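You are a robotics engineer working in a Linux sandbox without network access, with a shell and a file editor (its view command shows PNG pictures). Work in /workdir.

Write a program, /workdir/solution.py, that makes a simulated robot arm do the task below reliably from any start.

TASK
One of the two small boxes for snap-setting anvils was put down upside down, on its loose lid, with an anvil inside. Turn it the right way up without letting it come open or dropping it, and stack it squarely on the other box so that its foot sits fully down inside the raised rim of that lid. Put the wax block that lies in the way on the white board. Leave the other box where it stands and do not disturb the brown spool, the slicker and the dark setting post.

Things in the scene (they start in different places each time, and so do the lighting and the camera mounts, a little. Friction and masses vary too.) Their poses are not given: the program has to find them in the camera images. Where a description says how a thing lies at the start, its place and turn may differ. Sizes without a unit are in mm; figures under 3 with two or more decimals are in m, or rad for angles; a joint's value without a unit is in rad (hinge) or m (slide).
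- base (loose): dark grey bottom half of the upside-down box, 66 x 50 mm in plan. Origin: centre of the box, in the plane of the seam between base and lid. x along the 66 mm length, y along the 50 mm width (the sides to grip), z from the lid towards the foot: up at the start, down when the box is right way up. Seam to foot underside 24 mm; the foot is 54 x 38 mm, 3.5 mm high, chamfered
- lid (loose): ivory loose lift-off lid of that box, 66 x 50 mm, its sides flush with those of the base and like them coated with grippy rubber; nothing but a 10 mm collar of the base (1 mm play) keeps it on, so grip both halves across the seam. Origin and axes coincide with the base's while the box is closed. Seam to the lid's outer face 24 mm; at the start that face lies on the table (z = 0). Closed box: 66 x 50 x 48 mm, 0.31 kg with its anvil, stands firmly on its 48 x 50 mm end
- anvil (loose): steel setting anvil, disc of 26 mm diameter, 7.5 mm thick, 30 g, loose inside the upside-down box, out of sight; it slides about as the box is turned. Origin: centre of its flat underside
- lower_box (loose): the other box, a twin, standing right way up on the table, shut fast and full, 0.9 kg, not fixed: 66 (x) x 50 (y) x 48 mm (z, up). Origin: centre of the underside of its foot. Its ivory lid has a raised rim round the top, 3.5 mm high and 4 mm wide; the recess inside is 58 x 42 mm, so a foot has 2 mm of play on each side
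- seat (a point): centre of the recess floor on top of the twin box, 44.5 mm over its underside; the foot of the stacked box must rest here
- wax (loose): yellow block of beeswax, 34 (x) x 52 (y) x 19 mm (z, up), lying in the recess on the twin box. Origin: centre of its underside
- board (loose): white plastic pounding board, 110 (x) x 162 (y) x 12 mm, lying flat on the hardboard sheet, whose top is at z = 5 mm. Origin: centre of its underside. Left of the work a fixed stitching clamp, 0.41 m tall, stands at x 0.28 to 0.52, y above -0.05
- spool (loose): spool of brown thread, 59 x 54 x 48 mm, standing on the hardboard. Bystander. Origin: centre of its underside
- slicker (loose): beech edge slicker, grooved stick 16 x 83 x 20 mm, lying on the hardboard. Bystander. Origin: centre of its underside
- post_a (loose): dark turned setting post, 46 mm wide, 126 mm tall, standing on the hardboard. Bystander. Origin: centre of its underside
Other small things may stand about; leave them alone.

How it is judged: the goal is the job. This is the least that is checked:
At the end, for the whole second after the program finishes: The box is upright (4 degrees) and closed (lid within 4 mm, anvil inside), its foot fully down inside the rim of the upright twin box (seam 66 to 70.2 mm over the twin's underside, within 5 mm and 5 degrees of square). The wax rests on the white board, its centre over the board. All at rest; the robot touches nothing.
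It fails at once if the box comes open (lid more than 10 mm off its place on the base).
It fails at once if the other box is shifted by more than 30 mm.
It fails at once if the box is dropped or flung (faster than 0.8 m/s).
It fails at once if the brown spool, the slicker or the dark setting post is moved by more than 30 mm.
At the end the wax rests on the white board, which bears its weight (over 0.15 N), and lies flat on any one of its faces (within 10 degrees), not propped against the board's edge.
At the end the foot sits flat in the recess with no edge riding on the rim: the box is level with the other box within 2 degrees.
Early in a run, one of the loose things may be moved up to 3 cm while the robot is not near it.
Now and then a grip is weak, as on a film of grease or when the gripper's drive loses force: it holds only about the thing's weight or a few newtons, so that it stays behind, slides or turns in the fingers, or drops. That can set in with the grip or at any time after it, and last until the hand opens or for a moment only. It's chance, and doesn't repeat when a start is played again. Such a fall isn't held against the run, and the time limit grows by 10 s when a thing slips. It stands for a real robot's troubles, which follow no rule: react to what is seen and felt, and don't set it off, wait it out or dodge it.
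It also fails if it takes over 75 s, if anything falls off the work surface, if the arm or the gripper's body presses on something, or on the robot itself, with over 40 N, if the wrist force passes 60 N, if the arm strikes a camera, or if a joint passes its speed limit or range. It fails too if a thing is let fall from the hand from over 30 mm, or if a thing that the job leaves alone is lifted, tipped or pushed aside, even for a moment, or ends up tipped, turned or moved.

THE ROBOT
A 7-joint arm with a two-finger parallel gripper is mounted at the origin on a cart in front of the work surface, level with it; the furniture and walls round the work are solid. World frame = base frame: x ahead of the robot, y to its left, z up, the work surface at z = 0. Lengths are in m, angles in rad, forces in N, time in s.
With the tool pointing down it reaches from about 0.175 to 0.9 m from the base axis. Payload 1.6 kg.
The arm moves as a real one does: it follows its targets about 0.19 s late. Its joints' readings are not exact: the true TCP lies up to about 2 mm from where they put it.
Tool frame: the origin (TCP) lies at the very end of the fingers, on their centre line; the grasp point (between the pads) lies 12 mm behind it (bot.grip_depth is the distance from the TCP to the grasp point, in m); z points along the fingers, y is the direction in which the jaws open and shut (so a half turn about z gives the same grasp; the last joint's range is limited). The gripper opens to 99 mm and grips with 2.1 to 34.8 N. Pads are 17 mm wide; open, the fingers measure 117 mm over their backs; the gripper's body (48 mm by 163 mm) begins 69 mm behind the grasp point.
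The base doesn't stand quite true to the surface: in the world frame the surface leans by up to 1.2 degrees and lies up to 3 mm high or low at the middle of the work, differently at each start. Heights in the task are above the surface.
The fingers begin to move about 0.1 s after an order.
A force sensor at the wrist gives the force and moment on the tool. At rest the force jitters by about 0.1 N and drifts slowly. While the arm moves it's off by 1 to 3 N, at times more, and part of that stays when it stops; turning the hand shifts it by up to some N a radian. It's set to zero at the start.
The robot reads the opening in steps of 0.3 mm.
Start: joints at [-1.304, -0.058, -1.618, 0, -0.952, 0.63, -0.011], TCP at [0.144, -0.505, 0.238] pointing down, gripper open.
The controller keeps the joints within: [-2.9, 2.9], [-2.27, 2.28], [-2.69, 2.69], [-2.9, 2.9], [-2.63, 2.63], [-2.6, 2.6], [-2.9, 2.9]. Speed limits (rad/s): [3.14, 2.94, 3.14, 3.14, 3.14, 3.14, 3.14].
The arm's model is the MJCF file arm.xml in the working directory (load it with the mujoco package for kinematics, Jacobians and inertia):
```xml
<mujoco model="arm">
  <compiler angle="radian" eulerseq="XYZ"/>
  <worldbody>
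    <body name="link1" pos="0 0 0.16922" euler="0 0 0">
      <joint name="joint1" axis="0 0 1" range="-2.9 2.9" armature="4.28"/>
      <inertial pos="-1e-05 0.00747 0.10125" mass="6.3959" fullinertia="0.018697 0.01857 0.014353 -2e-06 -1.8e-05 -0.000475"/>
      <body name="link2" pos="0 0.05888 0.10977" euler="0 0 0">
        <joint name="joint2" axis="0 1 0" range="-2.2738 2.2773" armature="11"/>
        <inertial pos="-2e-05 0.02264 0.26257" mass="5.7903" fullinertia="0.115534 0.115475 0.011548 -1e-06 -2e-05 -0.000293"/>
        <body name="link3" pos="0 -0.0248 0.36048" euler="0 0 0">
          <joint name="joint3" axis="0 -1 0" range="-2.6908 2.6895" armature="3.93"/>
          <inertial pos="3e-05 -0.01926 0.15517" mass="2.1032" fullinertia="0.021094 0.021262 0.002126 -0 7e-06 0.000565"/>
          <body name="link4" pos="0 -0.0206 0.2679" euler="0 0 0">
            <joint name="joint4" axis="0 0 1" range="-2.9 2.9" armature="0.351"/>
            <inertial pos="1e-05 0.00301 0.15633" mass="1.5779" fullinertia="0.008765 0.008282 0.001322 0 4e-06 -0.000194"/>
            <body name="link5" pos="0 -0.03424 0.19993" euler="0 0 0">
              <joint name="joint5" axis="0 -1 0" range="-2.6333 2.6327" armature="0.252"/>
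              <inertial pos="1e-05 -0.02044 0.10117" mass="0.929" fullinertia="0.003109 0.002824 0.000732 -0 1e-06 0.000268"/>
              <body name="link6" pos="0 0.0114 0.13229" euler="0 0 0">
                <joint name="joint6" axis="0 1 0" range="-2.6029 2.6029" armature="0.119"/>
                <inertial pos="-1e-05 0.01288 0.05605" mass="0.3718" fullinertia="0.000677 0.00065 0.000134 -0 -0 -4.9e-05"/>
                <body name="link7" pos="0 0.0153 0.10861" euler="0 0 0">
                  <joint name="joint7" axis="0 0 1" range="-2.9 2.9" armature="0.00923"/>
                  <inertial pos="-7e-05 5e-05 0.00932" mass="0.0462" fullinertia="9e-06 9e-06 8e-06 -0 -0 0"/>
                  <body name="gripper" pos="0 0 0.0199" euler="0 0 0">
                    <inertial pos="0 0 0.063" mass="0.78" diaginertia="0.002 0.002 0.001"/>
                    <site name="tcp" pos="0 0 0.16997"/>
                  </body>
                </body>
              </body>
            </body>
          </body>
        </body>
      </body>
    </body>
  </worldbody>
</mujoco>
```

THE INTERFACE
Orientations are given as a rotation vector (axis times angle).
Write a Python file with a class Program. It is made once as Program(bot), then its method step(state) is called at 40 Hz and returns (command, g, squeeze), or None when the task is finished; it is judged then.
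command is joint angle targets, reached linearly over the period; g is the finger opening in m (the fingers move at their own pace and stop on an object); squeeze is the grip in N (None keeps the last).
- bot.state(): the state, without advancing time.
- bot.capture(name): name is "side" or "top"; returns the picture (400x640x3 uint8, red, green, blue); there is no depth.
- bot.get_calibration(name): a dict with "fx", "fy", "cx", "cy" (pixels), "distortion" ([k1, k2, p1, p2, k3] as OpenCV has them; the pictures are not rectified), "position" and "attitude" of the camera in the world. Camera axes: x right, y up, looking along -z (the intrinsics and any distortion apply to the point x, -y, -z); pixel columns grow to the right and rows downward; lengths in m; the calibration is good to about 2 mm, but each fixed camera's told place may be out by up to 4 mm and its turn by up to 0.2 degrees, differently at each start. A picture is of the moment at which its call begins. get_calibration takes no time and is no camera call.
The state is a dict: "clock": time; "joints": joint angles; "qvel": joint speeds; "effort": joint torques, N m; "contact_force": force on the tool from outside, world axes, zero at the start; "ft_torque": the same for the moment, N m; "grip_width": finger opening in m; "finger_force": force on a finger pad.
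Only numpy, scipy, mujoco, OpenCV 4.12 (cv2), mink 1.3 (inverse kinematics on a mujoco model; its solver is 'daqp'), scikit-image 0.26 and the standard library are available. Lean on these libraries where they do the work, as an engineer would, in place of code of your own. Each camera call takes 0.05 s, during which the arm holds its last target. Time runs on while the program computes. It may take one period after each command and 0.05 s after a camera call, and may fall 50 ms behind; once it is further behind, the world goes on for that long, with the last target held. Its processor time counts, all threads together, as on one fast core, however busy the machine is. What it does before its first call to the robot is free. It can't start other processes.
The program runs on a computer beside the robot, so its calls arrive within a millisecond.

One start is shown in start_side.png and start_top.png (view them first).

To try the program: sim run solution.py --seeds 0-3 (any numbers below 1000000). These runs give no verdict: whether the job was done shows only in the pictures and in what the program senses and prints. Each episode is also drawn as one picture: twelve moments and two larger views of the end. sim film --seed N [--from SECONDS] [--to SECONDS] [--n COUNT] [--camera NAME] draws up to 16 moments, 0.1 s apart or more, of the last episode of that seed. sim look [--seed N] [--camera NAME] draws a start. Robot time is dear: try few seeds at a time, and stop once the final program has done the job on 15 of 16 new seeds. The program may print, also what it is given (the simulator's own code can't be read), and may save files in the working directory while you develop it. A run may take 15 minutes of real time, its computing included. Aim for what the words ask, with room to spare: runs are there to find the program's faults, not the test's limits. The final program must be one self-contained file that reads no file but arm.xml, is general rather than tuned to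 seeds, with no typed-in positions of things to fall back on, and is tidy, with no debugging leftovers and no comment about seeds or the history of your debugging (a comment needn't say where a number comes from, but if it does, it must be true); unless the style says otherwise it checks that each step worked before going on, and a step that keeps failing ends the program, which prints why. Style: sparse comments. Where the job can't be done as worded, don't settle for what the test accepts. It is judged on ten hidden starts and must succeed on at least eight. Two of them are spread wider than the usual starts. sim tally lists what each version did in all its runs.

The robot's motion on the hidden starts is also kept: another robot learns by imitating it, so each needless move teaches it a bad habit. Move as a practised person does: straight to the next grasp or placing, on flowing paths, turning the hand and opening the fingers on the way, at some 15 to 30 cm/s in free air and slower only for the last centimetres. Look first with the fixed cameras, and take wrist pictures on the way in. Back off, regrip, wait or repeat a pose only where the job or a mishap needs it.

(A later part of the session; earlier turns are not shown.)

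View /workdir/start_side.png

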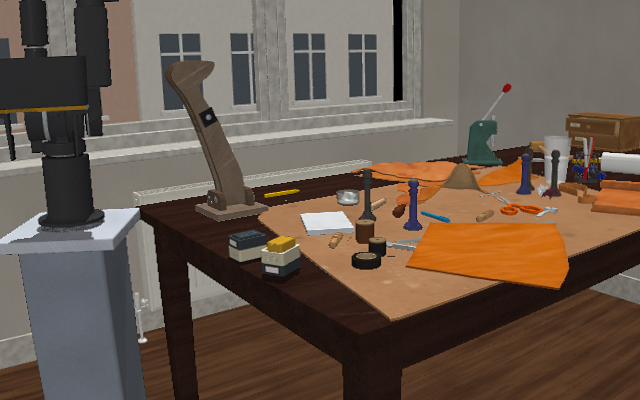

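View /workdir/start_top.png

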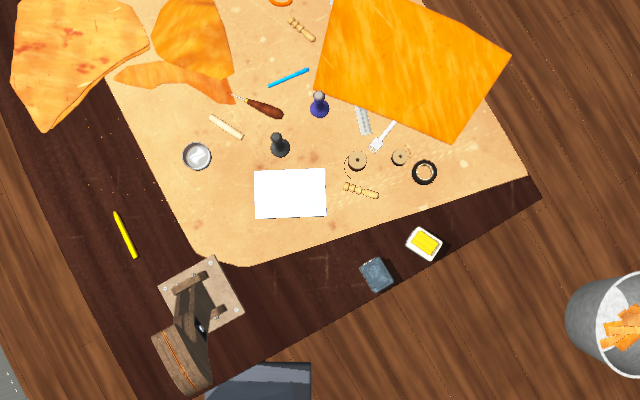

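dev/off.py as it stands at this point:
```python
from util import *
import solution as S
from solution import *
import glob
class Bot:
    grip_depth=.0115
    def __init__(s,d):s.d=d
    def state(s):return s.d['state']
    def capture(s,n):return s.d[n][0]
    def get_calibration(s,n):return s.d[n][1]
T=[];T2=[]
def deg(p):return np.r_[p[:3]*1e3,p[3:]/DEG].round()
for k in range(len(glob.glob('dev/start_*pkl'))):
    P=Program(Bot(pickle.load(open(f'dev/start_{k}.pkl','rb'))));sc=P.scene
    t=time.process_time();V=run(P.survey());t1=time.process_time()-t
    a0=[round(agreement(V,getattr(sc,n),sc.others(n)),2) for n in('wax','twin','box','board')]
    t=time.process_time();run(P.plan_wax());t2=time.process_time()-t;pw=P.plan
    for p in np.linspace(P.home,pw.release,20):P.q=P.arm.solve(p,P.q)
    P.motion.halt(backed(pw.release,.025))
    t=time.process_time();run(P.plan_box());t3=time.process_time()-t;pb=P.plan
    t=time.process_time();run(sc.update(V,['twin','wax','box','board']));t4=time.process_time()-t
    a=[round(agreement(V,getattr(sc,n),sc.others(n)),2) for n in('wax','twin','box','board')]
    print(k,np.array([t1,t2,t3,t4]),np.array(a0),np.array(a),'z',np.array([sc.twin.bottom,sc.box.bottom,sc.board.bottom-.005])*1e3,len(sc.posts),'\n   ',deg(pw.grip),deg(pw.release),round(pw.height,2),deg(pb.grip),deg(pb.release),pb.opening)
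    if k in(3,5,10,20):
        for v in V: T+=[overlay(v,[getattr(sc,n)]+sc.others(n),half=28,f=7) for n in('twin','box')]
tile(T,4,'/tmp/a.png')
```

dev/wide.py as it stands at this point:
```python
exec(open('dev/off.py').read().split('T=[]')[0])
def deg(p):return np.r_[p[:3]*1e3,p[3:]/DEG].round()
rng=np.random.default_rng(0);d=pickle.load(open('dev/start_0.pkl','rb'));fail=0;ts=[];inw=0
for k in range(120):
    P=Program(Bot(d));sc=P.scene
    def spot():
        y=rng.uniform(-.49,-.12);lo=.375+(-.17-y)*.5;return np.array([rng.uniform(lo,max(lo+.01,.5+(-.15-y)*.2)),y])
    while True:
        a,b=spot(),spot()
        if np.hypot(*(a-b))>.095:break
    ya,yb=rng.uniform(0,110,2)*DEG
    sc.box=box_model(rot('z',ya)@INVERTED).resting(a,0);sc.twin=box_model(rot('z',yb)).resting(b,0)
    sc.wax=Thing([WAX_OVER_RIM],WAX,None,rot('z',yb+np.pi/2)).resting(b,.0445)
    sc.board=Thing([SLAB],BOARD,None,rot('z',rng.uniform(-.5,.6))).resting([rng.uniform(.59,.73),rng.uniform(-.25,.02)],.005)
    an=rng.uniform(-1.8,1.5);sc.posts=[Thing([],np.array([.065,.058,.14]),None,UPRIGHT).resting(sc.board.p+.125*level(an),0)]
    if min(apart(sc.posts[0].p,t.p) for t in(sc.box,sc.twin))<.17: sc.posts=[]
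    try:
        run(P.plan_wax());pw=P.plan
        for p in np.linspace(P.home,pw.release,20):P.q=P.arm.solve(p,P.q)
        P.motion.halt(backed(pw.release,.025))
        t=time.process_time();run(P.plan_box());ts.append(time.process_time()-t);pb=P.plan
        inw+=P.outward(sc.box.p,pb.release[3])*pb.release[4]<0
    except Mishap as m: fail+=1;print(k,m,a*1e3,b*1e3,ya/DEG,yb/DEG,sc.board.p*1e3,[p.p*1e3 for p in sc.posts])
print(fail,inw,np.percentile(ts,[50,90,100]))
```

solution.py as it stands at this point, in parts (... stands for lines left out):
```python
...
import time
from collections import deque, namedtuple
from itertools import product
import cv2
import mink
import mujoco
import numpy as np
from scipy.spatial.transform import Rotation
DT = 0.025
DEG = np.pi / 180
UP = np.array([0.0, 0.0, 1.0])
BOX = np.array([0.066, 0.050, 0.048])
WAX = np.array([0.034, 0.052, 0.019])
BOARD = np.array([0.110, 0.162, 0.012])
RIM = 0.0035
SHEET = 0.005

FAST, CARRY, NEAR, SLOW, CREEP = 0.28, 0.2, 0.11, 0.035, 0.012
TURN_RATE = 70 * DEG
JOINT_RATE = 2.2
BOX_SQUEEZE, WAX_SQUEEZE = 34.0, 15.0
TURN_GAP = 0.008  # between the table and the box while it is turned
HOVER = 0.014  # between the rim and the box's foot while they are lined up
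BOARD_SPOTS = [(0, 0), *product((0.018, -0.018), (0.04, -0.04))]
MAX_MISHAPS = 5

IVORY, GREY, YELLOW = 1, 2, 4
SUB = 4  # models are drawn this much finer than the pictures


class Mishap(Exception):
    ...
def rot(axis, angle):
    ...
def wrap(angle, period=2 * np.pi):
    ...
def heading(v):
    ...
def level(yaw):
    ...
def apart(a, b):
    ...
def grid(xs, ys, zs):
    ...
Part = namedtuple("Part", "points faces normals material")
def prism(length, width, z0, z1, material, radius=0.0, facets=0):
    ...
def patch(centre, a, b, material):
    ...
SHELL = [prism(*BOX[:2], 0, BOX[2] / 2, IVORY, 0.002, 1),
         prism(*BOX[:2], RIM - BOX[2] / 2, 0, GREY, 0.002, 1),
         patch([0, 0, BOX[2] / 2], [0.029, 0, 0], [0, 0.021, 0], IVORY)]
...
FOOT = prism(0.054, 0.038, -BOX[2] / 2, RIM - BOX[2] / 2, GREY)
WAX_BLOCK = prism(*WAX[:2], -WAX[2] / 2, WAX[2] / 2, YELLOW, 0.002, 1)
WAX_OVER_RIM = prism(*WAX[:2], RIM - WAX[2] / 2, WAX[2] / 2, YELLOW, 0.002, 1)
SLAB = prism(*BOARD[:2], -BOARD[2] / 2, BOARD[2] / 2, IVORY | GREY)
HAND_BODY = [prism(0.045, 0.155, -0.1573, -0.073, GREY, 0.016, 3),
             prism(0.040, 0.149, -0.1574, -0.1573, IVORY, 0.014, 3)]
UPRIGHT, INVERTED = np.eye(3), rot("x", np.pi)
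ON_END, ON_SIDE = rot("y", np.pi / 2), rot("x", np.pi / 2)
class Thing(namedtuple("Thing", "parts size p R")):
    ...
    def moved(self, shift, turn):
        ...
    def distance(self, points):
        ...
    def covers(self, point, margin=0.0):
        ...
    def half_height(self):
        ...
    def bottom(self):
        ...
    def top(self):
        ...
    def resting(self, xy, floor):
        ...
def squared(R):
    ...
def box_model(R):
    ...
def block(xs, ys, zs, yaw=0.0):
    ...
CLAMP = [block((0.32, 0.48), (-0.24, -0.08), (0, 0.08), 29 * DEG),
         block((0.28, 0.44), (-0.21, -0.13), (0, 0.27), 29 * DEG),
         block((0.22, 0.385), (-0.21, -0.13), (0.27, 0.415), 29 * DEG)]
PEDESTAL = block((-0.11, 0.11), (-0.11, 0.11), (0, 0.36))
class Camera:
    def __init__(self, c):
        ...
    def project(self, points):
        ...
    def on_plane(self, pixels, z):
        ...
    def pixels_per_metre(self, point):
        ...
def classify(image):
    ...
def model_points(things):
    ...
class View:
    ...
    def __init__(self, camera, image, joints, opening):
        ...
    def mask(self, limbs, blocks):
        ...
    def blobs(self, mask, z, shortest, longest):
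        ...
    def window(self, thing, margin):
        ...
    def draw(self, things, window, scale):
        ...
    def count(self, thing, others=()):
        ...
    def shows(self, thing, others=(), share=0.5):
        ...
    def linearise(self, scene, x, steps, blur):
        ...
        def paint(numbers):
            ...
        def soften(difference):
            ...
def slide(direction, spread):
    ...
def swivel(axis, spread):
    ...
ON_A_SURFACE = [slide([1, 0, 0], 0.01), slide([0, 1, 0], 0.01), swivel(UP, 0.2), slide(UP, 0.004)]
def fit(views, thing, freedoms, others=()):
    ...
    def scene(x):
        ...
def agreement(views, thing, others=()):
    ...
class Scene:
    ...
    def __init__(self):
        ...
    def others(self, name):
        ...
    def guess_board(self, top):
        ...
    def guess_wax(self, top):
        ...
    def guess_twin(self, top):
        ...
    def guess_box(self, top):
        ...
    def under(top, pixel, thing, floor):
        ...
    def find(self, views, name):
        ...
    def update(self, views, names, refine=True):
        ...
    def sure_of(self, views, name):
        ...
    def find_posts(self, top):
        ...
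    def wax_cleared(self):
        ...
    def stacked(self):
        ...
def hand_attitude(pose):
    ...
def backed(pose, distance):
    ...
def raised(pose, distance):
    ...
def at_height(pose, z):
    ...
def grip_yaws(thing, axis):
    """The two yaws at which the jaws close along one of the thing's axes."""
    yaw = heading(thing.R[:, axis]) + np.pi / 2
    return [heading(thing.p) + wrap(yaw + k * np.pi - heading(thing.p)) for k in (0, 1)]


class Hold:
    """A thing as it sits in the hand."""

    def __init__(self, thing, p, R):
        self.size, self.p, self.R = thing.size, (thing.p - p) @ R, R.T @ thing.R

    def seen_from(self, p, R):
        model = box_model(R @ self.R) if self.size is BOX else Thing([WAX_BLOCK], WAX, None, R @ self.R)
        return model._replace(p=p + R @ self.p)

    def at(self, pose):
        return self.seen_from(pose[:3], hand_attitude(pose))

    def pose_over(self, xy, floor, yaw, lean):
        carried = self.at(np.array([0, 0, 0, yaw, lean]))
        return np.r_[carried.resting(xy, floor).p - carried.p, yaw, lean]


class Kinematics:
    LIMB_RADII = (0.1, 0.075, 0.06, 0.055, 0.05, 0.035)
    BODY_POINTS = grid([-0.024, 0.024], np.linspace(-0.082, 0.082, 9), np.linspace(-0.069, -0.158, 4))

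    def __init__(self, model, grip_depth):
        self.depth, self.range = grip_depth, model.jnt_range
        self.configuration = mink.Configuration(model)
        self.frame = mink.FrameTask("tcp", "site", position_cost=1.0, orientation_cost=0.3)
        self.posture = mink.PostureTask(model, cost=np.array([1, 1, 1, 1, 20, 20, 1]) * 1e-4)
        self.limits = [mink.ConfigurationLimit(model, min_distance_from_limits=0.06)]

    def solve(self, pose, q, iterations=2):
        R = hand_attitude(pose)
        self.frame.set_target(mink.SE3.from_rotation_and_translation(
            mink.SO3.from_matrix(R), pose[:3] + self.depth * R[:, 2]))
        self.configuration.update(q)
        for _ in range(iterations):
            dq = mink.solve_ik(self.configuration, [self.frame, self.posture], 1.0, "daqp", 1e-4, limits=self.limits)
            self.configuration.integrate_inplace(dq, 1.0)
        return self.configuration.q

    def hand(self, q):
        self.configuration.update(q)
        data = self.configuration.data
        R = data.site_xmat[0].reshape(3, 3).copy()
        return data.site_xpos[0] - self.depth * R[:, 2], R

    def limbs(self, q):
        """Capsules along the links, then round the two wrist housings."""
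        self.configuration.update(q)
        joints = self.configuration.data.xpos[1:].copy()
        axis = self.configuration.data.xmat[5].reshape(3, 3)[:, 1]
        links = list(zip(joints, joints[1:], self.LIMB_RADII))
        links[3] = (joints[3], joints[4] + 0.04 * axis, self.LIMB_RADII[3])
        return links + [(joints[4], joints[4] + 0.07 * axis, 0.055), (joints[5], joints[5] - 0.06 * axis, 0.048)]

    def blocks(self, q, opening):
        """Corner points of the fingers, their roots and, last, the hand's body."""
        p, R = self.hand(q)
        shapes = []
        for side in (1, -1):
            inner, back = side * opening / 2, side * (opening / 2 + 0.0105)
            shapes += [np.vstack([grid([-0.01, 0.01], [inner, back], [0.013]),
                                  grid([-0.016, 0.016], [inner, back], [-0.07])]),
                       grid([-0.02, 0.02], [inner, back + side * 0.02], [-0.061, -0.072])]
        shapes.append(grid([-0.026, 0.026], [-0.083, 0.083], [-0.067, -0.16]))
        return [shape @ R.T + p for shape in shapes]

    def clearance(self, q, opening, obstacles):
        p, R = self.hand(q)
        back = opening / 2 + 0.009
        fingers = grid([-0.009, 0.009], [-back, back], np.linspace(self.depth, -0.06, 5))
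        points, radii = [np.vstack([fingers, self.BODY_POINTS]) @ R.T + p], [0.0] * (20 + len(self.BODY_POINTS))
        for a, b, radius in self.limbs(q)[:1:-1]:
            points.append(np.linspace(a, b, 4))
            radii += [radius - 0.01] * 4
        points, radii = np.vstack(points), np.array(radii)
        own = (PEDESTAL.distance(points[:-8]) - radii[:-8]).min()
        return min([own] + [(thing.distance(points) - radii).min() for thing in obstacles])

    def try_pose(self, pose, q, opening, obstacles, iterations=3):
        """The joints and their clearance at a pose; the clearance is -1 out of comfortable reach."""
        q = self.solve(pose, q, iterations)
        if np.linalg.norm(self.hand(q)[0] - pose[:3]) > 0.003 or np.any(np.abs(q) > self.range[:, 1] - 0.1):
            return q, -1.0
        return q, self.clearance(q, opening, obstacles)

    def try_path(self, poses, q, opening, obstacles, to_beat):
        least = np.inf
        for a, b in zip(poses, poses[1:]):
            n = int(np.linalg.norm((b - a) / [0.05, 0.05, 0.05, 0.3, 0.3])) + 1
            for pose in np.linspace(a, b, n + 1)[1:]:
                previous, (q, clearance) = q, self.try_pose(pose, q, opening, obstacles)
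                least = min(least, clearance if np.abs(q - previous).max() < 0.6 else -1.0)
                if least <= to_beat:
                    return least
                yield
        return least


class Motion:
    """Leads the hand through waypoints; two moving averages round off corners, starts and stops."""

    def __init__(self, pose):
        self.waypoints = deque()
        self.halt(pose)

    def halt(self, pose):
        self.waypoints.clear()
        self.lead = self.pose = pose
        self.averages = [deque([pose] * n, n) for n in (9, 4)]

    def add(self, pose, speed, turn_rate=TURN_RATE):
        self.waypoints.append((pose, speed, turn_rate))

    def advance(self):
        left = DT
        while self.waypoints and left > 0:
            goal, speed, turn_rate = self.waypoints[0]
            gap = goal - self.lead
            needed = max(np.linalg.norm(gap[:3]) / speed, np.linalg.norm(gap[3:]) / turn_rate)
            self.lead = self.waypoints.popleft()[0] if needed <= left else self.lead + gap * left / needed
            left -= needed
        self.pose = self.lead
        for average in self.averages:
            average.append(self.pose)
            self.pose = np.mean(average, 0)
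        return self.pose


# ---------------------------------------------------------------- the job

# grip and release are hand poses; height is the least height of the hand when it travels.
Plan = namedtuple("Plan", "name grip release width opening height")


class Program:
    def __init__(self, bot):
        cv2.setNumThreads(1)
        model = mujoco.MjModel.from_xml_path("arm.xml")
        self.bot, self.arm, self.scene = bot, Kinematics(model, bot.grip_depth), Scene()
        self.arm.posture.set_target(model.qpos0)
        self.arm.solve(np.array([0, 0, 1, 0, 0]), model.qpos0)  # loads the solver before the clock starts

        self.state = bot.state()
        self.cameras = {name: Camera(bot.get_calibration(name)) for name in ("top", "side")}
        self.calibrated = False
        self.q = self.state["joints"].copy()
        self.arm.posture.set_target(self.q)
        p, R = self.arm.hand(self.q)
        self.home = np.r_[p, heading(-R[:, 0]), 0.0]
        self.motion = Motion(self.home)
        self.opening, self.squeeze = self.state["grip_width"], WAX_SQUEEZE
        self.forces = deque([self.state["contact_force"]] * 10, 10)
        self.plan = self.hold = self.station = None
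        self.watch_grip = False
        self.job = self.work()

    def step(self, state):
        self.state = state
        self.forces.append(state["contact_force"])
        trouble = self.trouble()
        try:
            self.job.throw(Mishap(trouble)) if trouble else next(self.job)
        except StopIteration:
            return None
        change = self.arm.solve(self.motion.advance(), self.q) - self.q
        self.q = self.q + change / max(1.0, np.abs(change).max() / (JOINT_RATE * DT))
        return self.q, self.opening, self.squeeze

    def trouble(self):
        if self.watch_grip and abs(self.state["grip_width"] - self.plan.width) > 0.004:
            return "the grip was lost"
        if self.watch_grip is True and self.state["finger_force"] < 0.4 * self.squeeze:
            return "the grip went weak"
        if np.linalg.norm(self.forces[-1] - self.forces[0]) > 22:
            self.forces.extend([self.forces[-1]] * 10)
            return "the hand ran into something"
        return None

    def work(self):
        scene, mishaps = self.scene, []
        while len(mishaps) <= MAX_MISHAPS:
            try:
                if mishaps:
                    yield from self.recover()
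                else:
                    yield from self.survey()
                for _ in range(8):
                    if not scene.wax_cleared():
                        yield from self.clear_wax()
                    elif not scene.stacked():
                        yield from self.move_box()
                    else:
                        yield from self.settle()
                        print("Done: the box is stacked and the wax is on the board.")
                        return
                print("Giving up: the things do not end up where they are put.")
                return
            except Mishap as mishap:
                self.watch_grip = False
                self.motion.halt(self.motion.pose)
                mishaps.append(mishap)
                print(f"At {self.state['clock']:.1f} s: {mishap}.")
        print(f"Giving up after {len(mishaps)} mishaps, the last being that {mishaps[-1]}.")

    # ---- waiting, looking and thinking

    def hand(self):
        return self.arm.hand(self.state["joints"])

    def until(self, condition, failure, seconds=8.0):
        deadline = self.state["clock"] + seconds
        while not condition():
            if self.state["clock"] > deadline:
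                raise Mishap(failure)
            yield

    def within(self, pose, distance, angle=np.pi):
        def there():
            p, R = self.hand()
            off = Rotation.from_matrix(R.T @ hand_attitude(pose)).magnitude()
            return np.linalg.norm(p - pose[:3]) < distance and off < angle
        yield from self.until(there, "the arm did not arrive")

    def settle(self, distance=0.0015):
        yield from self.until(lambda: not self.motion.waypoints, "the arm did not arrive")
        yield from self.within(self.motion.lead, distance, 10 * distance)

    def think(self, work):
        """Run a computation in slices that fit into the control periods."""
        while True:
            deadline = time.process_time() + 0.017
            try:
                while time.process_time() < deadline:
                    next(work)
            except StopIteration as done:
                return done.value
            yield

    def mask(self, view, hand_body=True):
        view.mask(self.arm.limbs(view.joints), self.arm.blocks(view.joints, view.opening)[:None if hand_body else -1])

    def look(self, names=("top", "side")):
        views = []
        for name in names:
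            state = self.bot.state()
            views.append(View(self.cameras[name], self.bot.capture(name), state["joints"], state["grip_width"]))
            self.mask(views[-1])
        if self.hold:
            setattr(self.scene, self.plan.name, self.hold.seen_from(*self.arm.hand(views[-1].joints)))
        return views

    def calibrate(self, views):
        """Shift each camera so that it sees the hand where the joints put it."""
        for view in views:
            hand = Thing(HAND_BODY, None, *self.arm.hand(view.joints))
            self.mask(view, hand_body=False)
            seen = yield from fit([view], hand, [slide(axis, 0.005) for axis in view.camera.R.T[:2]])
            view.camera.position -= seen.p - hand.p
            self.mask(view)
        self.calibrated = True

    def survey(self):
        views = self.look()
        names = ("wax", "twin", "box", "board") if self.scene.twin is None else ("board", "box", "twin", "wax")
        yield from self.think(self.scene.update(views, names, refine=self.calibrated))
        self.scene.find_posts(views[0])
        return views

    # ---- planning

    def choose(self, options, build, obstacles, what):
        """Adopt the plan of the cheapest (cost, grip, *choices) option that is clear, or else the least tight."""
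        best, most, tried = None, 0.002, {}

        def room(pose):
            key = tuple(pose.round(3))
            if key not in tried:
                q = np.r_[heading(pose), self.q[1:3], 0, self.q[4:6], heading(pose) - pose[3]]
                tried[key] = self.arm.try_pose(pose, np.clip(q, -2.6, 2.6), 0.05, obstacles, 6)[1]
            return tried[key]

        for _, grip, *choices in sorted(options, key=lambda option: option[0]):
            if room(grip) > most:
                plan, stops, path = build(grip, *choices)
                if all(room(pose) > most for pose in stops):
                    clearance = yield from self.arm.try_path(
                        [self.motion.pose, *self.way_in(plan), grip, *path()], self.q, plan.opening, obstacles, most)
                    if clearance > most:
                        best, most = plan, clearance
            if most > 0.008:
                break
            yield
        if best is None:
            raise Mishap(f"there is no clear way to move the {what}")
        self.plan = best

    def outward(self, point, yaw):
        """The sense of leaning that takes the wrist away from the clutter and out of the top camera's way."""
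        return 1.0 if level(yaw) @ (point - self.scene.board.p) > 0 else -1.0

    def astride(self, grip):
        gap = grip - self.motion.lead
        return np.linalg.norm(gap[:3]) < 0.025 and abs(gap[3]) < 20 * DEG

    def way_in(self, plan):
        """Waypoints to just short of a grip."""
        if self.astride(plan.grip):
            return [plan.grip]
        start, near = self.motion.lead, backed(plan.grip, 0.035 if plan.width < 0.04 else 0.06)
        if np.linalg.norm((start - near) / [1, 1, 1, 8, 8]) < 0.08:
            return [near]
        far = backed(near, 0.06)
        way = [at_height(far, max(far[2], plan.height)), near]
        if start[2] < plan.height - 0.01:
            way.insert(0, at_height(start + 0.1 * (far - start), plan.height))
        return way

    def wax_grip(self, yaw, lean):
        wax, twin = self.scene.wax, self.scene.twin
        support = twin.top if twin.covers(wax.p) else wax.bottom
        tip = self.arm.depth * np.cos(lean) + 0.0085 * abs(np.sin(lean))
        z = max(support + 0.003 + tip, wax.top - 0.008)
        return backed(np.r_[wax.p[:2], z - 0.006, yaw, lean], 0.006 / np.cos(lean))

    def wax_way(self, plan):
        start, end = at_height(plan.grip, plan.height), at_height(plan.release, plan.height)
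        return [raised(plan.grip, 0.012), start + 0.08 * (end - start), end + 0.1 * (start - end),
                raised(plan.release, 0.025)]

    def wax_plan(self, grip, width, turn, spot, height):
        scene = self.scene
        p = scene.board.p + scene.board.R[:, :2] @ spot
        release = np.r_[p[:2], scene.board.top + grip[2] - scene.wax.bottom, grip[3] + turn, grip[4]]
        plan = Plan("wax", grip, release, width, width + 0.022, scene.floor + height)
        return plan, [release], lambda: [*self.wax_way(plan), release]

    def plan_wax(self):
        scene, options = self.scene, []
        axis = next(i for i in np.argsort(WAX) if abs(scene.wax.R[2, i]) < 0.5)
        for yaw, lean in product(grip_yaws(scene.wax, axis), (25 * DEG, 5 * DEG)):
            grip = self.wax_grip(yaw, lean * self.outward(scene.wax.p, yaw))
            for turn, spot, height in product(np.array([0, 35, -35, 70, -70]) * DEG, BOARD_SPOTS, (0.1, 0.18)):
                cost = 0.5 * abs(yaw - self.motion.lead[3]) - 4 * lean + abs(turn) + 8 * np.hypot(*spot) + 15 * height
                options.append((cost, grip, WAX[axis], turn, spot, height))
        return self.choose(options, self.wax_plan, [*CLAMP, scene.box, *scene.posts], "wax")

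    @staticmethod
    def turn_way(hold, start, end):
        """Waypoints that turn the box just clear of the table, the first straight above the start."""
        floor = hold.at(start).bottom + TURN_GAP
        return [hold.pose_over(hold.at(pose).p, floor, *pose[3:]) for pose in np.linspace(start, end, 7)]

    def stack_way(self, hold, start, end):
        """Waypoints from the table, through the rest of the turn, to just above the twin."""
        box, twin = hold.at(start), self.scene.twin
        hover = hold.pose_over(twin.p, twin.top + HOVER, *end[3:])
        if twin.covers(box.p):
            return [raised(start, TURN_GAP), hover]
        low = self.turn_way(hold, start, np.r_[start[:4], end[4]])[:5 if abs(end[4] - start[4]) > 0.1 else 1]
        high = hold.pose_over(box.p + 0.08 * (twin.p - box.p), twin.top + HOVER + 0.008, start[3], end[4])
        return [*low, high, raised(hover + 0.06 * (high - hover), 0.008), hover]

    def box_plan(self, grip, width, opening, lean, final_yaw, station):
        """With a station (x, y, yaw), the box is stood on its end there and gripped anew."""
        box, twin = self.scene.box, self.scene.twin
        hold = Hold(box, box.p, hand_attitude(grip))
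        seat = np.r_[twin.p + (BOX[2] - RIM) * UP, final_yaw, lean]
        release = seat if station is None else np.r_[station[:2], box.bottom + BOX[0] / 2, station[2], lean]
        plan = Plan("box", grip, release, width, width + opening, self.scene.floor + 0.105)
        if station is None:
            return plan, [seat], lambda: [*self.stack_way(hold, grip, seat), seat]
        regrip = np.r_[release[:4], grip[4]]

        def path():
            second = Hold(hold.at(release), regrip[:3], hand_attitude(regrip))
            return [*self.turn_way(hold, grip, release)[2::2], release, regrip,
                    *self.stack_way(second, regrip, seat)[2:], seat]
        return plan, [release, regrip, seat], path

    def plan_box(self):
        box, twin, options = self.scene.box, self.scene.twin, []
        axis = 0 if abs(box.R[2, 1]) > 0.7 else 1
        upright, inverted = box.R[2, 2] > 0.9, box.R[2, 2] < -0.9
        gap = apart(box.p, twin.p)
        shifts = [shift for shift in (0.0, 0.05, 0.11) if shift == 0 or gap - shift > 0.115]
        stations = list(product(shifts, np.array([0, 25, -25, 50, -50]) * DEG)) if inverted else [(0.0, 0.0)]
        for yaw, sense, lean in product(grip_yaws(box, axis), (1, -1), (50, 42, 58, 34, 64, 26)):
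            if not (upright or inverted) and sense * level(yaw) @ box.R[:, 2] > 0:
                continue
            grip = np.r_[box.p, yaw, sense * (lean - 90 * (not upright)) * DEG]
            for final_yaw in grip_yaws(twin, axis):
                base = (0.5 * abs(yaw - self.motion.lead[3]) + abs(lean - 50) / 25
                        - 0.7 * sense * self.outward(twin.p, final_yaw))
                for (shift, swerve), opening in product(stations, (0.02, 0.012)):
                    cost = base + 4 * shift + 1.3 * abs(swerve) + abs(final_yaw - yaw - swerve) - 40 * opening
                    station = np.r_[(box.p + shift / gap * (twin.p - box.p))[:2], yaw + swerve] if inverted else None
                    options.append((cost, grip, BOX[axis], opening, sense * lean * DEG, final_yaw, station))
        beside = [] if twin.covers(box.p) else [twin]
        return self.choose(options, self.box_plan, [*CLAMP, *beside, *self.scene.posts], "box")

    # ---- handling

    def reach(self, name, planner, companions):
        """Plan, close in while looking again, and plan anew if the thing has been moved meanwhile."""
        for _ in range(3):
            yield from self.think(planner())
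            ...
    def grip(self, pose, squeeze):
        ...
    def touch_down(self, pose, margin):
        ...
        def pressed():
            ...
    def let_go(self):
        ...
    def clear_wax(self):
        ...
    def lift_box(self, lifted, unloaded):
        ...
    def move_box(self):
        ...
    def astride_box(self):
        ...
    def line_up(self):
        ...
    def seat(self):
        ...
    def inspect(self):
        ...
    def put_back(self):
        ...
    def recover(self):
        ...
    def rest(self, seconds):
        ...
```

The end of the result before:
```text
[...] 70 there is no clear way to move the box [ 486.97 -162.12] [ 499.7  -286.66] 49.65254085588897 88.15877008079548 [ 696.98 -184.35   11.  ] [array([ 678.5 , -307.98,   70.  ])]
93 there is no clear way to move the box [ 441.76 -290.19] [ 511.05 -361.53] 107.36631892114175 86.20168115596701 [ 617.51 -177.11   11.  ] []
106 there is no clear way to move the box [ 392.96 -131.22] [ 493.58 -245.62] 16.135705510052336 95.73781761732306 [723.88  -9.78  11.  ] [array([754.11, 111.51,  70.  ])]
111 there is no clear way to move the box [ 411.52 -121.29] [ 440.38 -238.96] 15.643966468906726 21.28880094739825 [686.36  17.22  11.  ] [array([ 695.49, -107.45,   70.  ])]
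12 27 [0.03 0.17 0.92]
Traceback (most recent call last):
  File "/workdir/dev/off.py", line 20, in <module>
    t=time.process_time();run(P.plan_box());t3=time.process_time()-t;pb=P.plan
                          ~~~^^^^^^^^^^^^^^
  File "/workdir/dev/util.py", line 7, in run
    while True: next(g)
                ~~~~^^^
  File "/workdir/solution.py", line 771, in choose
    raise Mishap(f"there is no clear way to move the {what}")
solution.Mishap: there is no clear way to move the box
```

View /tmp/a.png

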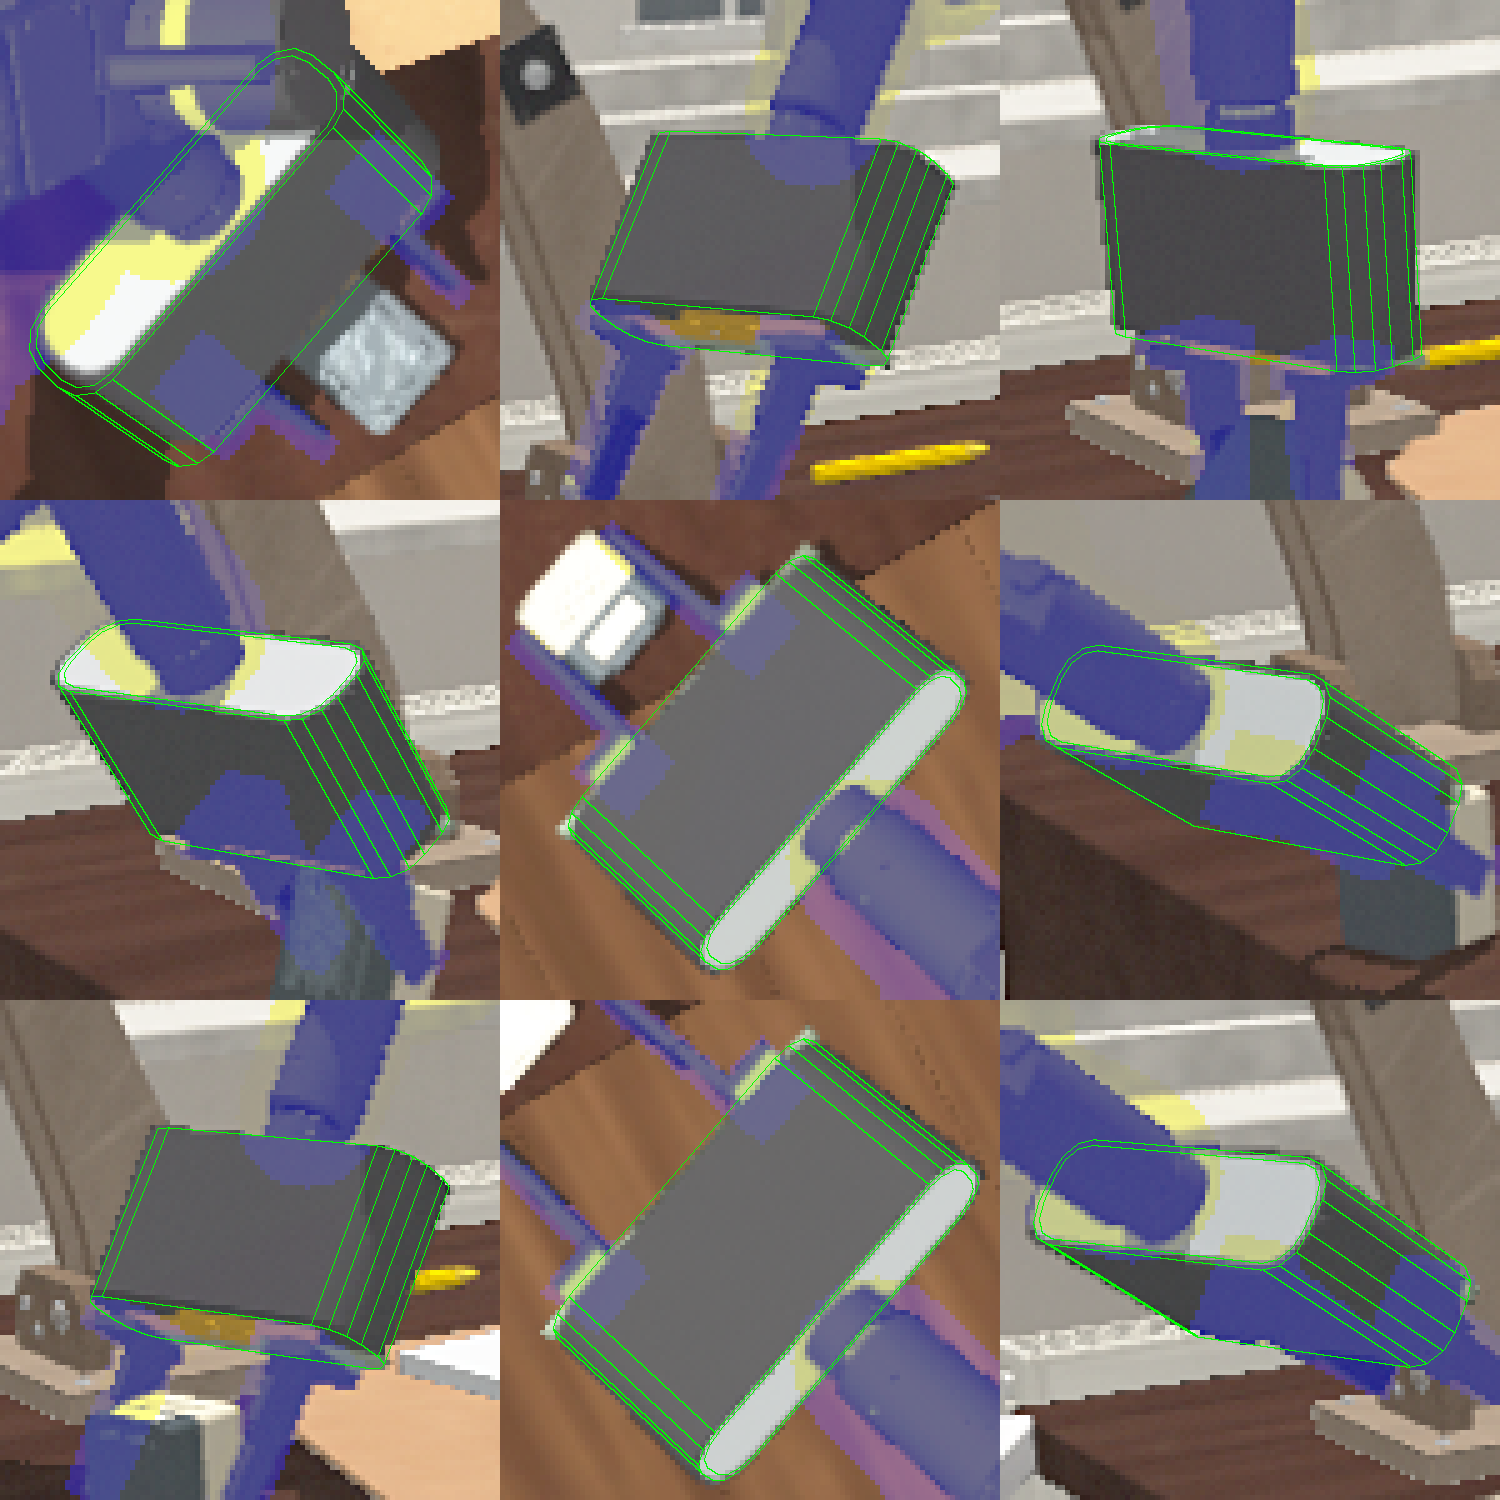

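```bash
cd /workdir; python - <<'E'
s=open('solution.py').read()
def rep(a,b):
    global s
    assert a in s,a
    s=s.replace(a,b)
def cut(a,b,new):
    global s
    s=s[:s.index(a)]+new+s[s.index(b):]
cut("    def choose(","    def outward(",'''    def choose(self, options, build, obstacles, what):
        """Adopt the plan of the cheapest (cost, grip, *choices) option that is clear, or else the least tight."""
        best, most, tried = None, 0.002, {}

        def clear(pose):
            key = tuple(pose.round(3))
            if key not in tried:
                q = np.clip([heading(pose), 0.3, -1.6, 0, -0.9, 0.6, heading(pose) - pose[3]], -2.6, 2.6)
                tried[key] = self.arm.try_pose(pose, q, 0.05, obstacles, 6)[1]
            return tried[key] > most

        for _, grip, *choices in sorted(options, key=lambda option: option[0]):
            plan, path = clear(grip) and build(clear, grip, *choices) or (None, None)
            if plan:
                path = [self.motion.pose, *self.way_in(plan), grip, *path]
                clearance = yield from self.arm.try_path(path, self.q, plan.opening, obstacles, most)
                if clearance > most:
                    best, most = plan, clearance
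                if most > 0.008:
                    break
            yield
        if best is None:
            raise Mishap(f"there is no clear way to move the {what}")
        self.plan = best

''')
rep("def wax_plan(self, grip","def wax_plan(self, clear, grip")
rep("return plan, [release], lambda: [*self.wax_way(plan), release]","return clear(release) and (plan, [*self.wax_way(plan), release])")
cut("    def box_plan(","    # ---- handling",'''    def seats(self, yaw, sense):
        """(cost, pose) for the ways to hold the box on the twin after a grip at this yaw."""
        twin = self.scene.twin
        for final_yaw, lean in product(grip_yaws(twin, 0 if abs(self.scene.box.R[2, 1]) > 0.7 else 1), LEANS):
            cost = 0.8 * abs(final_yaw - yaw) + 2 * abs(lean - LEANS[0]) - sense * self.outward(twin.p, final_yaw)
            yield cost, np.array([*twin.p[:2], twin.p[2] + BOX[2] - RIM, final_yaw, sense * lean])

    def stack_plan(self, clear, grip, width, opening, seat):
        plan = Plan("box", grip, seat, width, width + opening, self.scene.floor + 0.105)
        hold = Hold(self.scene.box, grip[:3], hand_attitude(grip))
        return clear(seat) and (plan, [*self.stack_way(hold, grip, seat), seat])

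    def first_turn_plan(self, clear, grip, width, opening, shift, swerve):
        """Stand the box on its end, shifted towards the twin and turned in yaw so that it can go on from there."""
        box, twin = self.scene.box, self.scene.twin
        quarter = -np.sign(grip[4]) * np.pi / 2
        spot = box.p + shift * (twin.p - box.p) / apart(twin.p, box.p)
        release = np.array([*spot[:2], box.bottom + BOX[0] / 2, grip[3] + swerve, grip[4] + quarter])
        if not clear(release):
            return None
        for _, seat in sorted(self.seats(release[3], np.sign(quarter)), key=lambda option: option[0]):
            regrip = np.array([*release[:4], seat[4] - quarter])
            if clear(seat) and clear(regrip):
                first = Hold(box, grip[:3], hand_attitude(grip))
                second = Hold(first.at(release), regrip[:3], hand_attitude(regrip))
                return (Plan("box", grip, release, width, width + opening, self.scene.floor + 0.105),
                        [*self.turn_way(first, grip, release)[2::2], release, regrip,
                         *self.stack_way(second, regrip, seat)[2:], seat])
        return None

    def plan_box(self):
        box, twin, options = self.scene.box, self.scene.twin, []
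        axis = 0 if abs(box.R[2, 1]) > 0.7 else 1
        upright, inverted = box.R[2, 2] > 0.9, box.R[2, 2] < -0.9
        shifts = [shift for shift in (0.0, 0.05, 0.11) if shift == 0 or apart(box.p, twin.p) - shift > 0.115]
        for yaw, sense, opening in product(grip_yaws(box, axis), (1, -1), (0.02, 0.012)):
            base = 0.6 * abs(yaw - self.motion.lead[3]) - 80 * opening
            if inverted:
                grips = [np.r_[box.p, yaw, sense * (lean - np.pi / 2)] for lean in LEANS]
                for swerve in np.array([0, 25, -25, 50, -50, 80, -80]) * DEG:
                    onward = base + 1.1 * abs(swerve) + min(cost for cost, _ in self.seats(yaw + swerve, sense))
                    options += [(onward + 4 * shift + 2 * abs(lean - LEANS[0]), grip, BOX[axis], opening, shift, swerve)
                                for (grip, lean), shift in product(zip(grips, LEANS), shifts)]
            elif upright or sense * level(yaw) @ box.R[:, 2] < 0:
                quarter = 0.0 if upright else sense * np.pi / 2
                options += [(base + cost, np.r_[box.p, yaw, seat[4] - quarter], BOX[axis], opening, seat)
                            for cost, seat in self.seats(yaw, sense)]
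        obstacles = [*CLAMP, *self.scene.posts] + ([] if twin.covers(box.p) else [twin])
        return self.choose(options, self.first_turn_plan if inverted else self.stack_plan, obstacles, "box")

''')
rep("BOARD_SPOTS =","LEANS = np.array([50, 42, 58, 34, 64, 26]) * DEG  # of the hand at the end of a quarter turn\nBOARD_SPOTS =")
open('solution.py','w').write(s)
E
sed -i 's/^    t=time.process_time();run(P.plan_box())/    if k==19:print([(deg(p.p),p.size) for p in sc.posts])\n&/' dev/off.py
python dev/off.py | tail -34; python dev/wide.py
```

```text
    [ 437. -226.   65. -147.   25.] [ 684. -124.   38. -147.   25.] 0.1 [ 524. -437.   24. -120.  -40.] [ 524. -437.   33. -120.   50.] 0.07
3 [0.02 0.01 0.02 0.18] [0.81 0.79 0.9  0.96] [0.82 0.82 0.9  0.97] z [-0.64 -0.97  3.28] 3 
    [ 543. -423.   65. -137.   25.] [ 638. -159.   38. -137.   25.] 0.1 [ 500. -339.   24. -160.  -40.] [ 500. -339.   33. -160.   50.] 0.07
4 [0.01 0.01 0.03 0.14] [0.79 0.84 0.81 0.96] [0.8  0.86 0.86 0.97] z [ 0.9  -2.35  3.88] 3 
    [ 495. -219.   65. -147.   25.] [ 670. -108.   38. -147.   25.] 0.1 [ 521. -435.   24. -130.  -40.] [ 521. -435.   33. -130.   50.] 0.07
5 [0.01 0.01 0.02 0.23] [0.76 0.74 0.83 0.97] [0.8  0.85 0.88 0.98] z [4.3  4.61 3.03] 3 
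    [ 509. -378.   65. -145.   25.] [ 604.  -42.   38. -145.   25.] 0.1 [ 489. -267.   24. -152.  -40.] [ 489. -267.   33. -152.   50.] 0.07
6 [0.01 0.01 0.06 0.21] [0.83 0.67 0.78 0.94] [0.81 0.87 0.9  0.95] z [5.53 7.31 3.7 ] 3 
    [ 528. -422.   65. -139.   25.] [ 710. -124.   38. -139.   25.] 0.1 [ 421. -178.   24. -125.   40.] [ 466. -278.   33. -150.  -50.] 0.07
7 [0.01 0.01 0.04 0.19] [0.8  0.83 0.86 0.96] [0.78 0.8  0.89 0.97] z [ 1.7  -1.86  1.6 ] 2 
    [ 480. -206.   65. -119.   25.] [ 641. -149.   38. -119.   25.] 0.1 [ 484. -326.   24. -122.  -32.] [ 484. -326.   33. -122.   58.] 0.07
8 [0.02 0.01 0.19 0.16] [0.73 0.72 0.77 0.95] [0.73 0.69 0.8  0.95] z [ 6.84  2.08 -1.77] 3 
    [ 438. -182.   65. -106.   25.] [ 672.  -75.   38. -106.   25.] 0.1 [ 513. -372.   24.   64.   40.] [ 513. -372.   33.   64.  -50.] 0.07
9 [0.01 0.01 0.1  0.14] [0.73 0.74 0.78 0.96] [0.74 0.84 0.79 0.98] z [-0.46 -0.71 -3.96] 3 
    [ 503. -369.   65. -106.   25.] [ 636.  -91.   38. -106.   25.] 0.1 [ 420. -223.   24. -117.   48.] [ 445. -267.   33. -142.  -42.] 0.07
10 [0.01 0.01 0.03 0.21] [0.68 0.72 0.77 0.95] [0.73 0.84 0.87 0.97] z [5.81 7.2  5.14] 2 
    [ 513. -350.   65. -116.   25.] [ 640. -101.   38. -116.   25.] 0.1 [ 465. -243.   24. -134.  -32.] [ 465. -243.   33. -134.   58.] 0.07
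11 [0.02 0.01 0.02 0.17] [0.77 0.8  0.89 0.96] [0.76 0.84 0.9  0.96] z [ 1.39 -0.27  0.26] 2 
    [ 546. -449.   65. -125.   25.] [ 699. -134.   38. -125.   25.] 0.1 [ 481. -282.   24. -149.  -40.] [ 481. -282.   33. -149.   50.] 0.07
12 [0.02 0.01 0.03 0.24] [0.74 0.77 0.85 0.96] [0.75 0.8  0.86 0.96] z [-0.96 -0.02 -1.99] 4 
    [ 468. -164.   65. -139.   25.] [ 608.  -47.   38. -139.   25.] 0.1 [ 509. -375.   24. -117.  -40.] [ 509. -375.   33. -117.   50.] 0.07
13 [0.02 0.01 0.03 0.17] [0.74 0.75 0.82 0.97] [0.78 0.88 0.9  0.97] z [5.42 3.41 1.95] 2 
    [ 446. -170.   65. -123.   25.] [ 657.  -99.   38. -123.   25.] 0.1 [ 514. -369.   24. -116.  -40.] [ 514. -369.   33. -116.   50.] 0.07
14 [0.03 0.01 0.02 0.24] [0.71 0.68 0.86 0.91] [0.78 0.78 0.92 0.92] z [-3.74 -3.58 -4.64] 3 
    [ 496. -274.   65. -122.   25.] [ 673. -170.   38. -122.   25.] 0.1 [ 531. -408.   24. -116.  -40.] [ 531. -408.   33. -116.   50.] 0.07
15 [0.01 0.01 0.02 0.15] [0.76 0.82 0.82 0.96] [0.77 0.87 0.9  0.97] z [2.13 4.01 1.1 ] 2 
    [ 450. -190.   65.  -90.   25.] [ 630. -170.   38.  -90.   25.] 0.1 [ 529. -403.   24. -109.  -40.] [ 529. -403.   33. -109.   50.] 0.07
16 [0.01 0.01 0.13 0.18] [0.72 0.68 0.84 0.97] [0.82 0.88 0.91 0.97] z [-6.09 -3.79 -1.7 ] 3 
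    [ 524. -437.   65. -120.   25.] [ 683. -125.   38. -120.   25.] 0.1 [ 456. -223.   24.   55.   26.] [ 456. -223.   33.   55.  -64.] 0.07
17 [0.01 0.01 0.05 0.19] [0.7  0.67 0.83 0.97] [0.81 0.87 0.91 0.98] z [-6.65 -4.25 -3.99] 1 
    [ 527. -392.   65. -117.   25.] [ 673. -173.   38. -117.   25.] 0.1 [ 386. -170.   24. -153.  -26.] [ 446. -262.   33. -128.   64.] 0.07
18 [0.01 0.01 0.03 0.23] [0.78 0.84 0.86 0.91] [0.81 0.84 0.89 0.93] z [1.49 1.69 5.3 ] 3 
    [ 439. -257.   65. -136.   25.] [ 659. -124.   38. -136.   25.] 0.1 [ 530. -375.   24. -128.  -40.] [ 530. -375.   33. -128.   50.] 0.07
[(array([ 511., -164.,   70.]), array([0.07, 0.06, 0.14])), (array([ 794., -147.,   70.]), array([0.07, 0.06, 0.14])), (array([ 865., -205.,   70.]), array([0.06, 0.06, 0.14]))]
17 there is no clear way to move the box [ 367.06 -133.9 ] [ 508.36 -305.01] 19.49494145221247 42.68734049629712 [ 691.62 -226.3    11.  ] [array([ 801.55, -285.81,   70.  ])]
20 there is no clear way to move the box [ 556.53 -465.85] [ 488.9  -348.73] 109.34294483309827 85.9309552284016 [649.17 -13.07  11.  ] [array([ 656.32, -137.86,   70.  ])]
27 there is no clear way to move the box [ 387.87 -140.84] [ 442.41 -300.5 ] 17.97049002506518 97.17606069969182 [ 667.96 -189.94   11.  ] [array([ 792.85, -184.87,   70.  ])]
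42 there is no clear way to move the box [ 496.35 -157.85] [ 474.82 -266.57] 91.5989634318254 71.75838622579232 [ 720.8  -131.28   11.  ] [array([812.03, -45.83,  70.  ])]
54 there is no clear way to move the box [ 365.52 -130.93] [ 447.38 -200.92] 14.286087725044808 40.26883395377244 [ 624.1  -170.52   11.  ] [array([ 738.53, -220.84,   70.  ])]
59 there is no clear way to move the box [ 393.9  -173.84] [ 475.08 -298.77] 86.901684977888 51.149153019302496 [669.25  14.13  11.  ] [array([783.63, -36.3 ,  70.  ])]
70 there is no clear way to move the box [ 486.97 -162.12] [ 499.7  -286.66] 49.65254085588897 88.15877008079548 [ 696.98 -184.35   11.  ] [array([ 678.5 , -307.98,   70.  ])]
106 there is no clear way to move the box [ 392.96 -131.22] [ 493.58 -245.62] 16.135705510052336 95.73781761732306 [723.88  -9.78  11.  ] [array([754.11, 111.51,  70.  ])]
111 there is no clear way to move the box [ 411.52 -121.29] [ 440.38 -238.96] 15.643966468906726 21.28880094739825 [686.36  17.22  11.  ] [array([ 695.49, -107.45,   70.  ])]
118 there is no clear way to move the box [ 521.41 -433.21] [ 359.74 -126.03] 92.2123939281535 18.005173431809606 [ 724.15 -217.89   11.  ] [array([ 830.31, -283.89,   70.  ])]
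10 14 [0.04 0.21 1.09]
Traceback (most recent call last):
  File "/workdir/dev/off.py", line 21, in <module>
    t=time.process_time();run(P.plan_box());t3=time.process_time()-t;pb=P.plan
                          ~~~^^^^^^^^^^^^^^
  File "/workdir/dev/util.py", line 7, in run
    while True: next(g)
                ~~~~^^^
  File "/workdir/solution.py", line 771, in choose
    raise Mishap(f"there is no clear way to move the {what}")
solution.Mishap: there is no clear way to move the box
```

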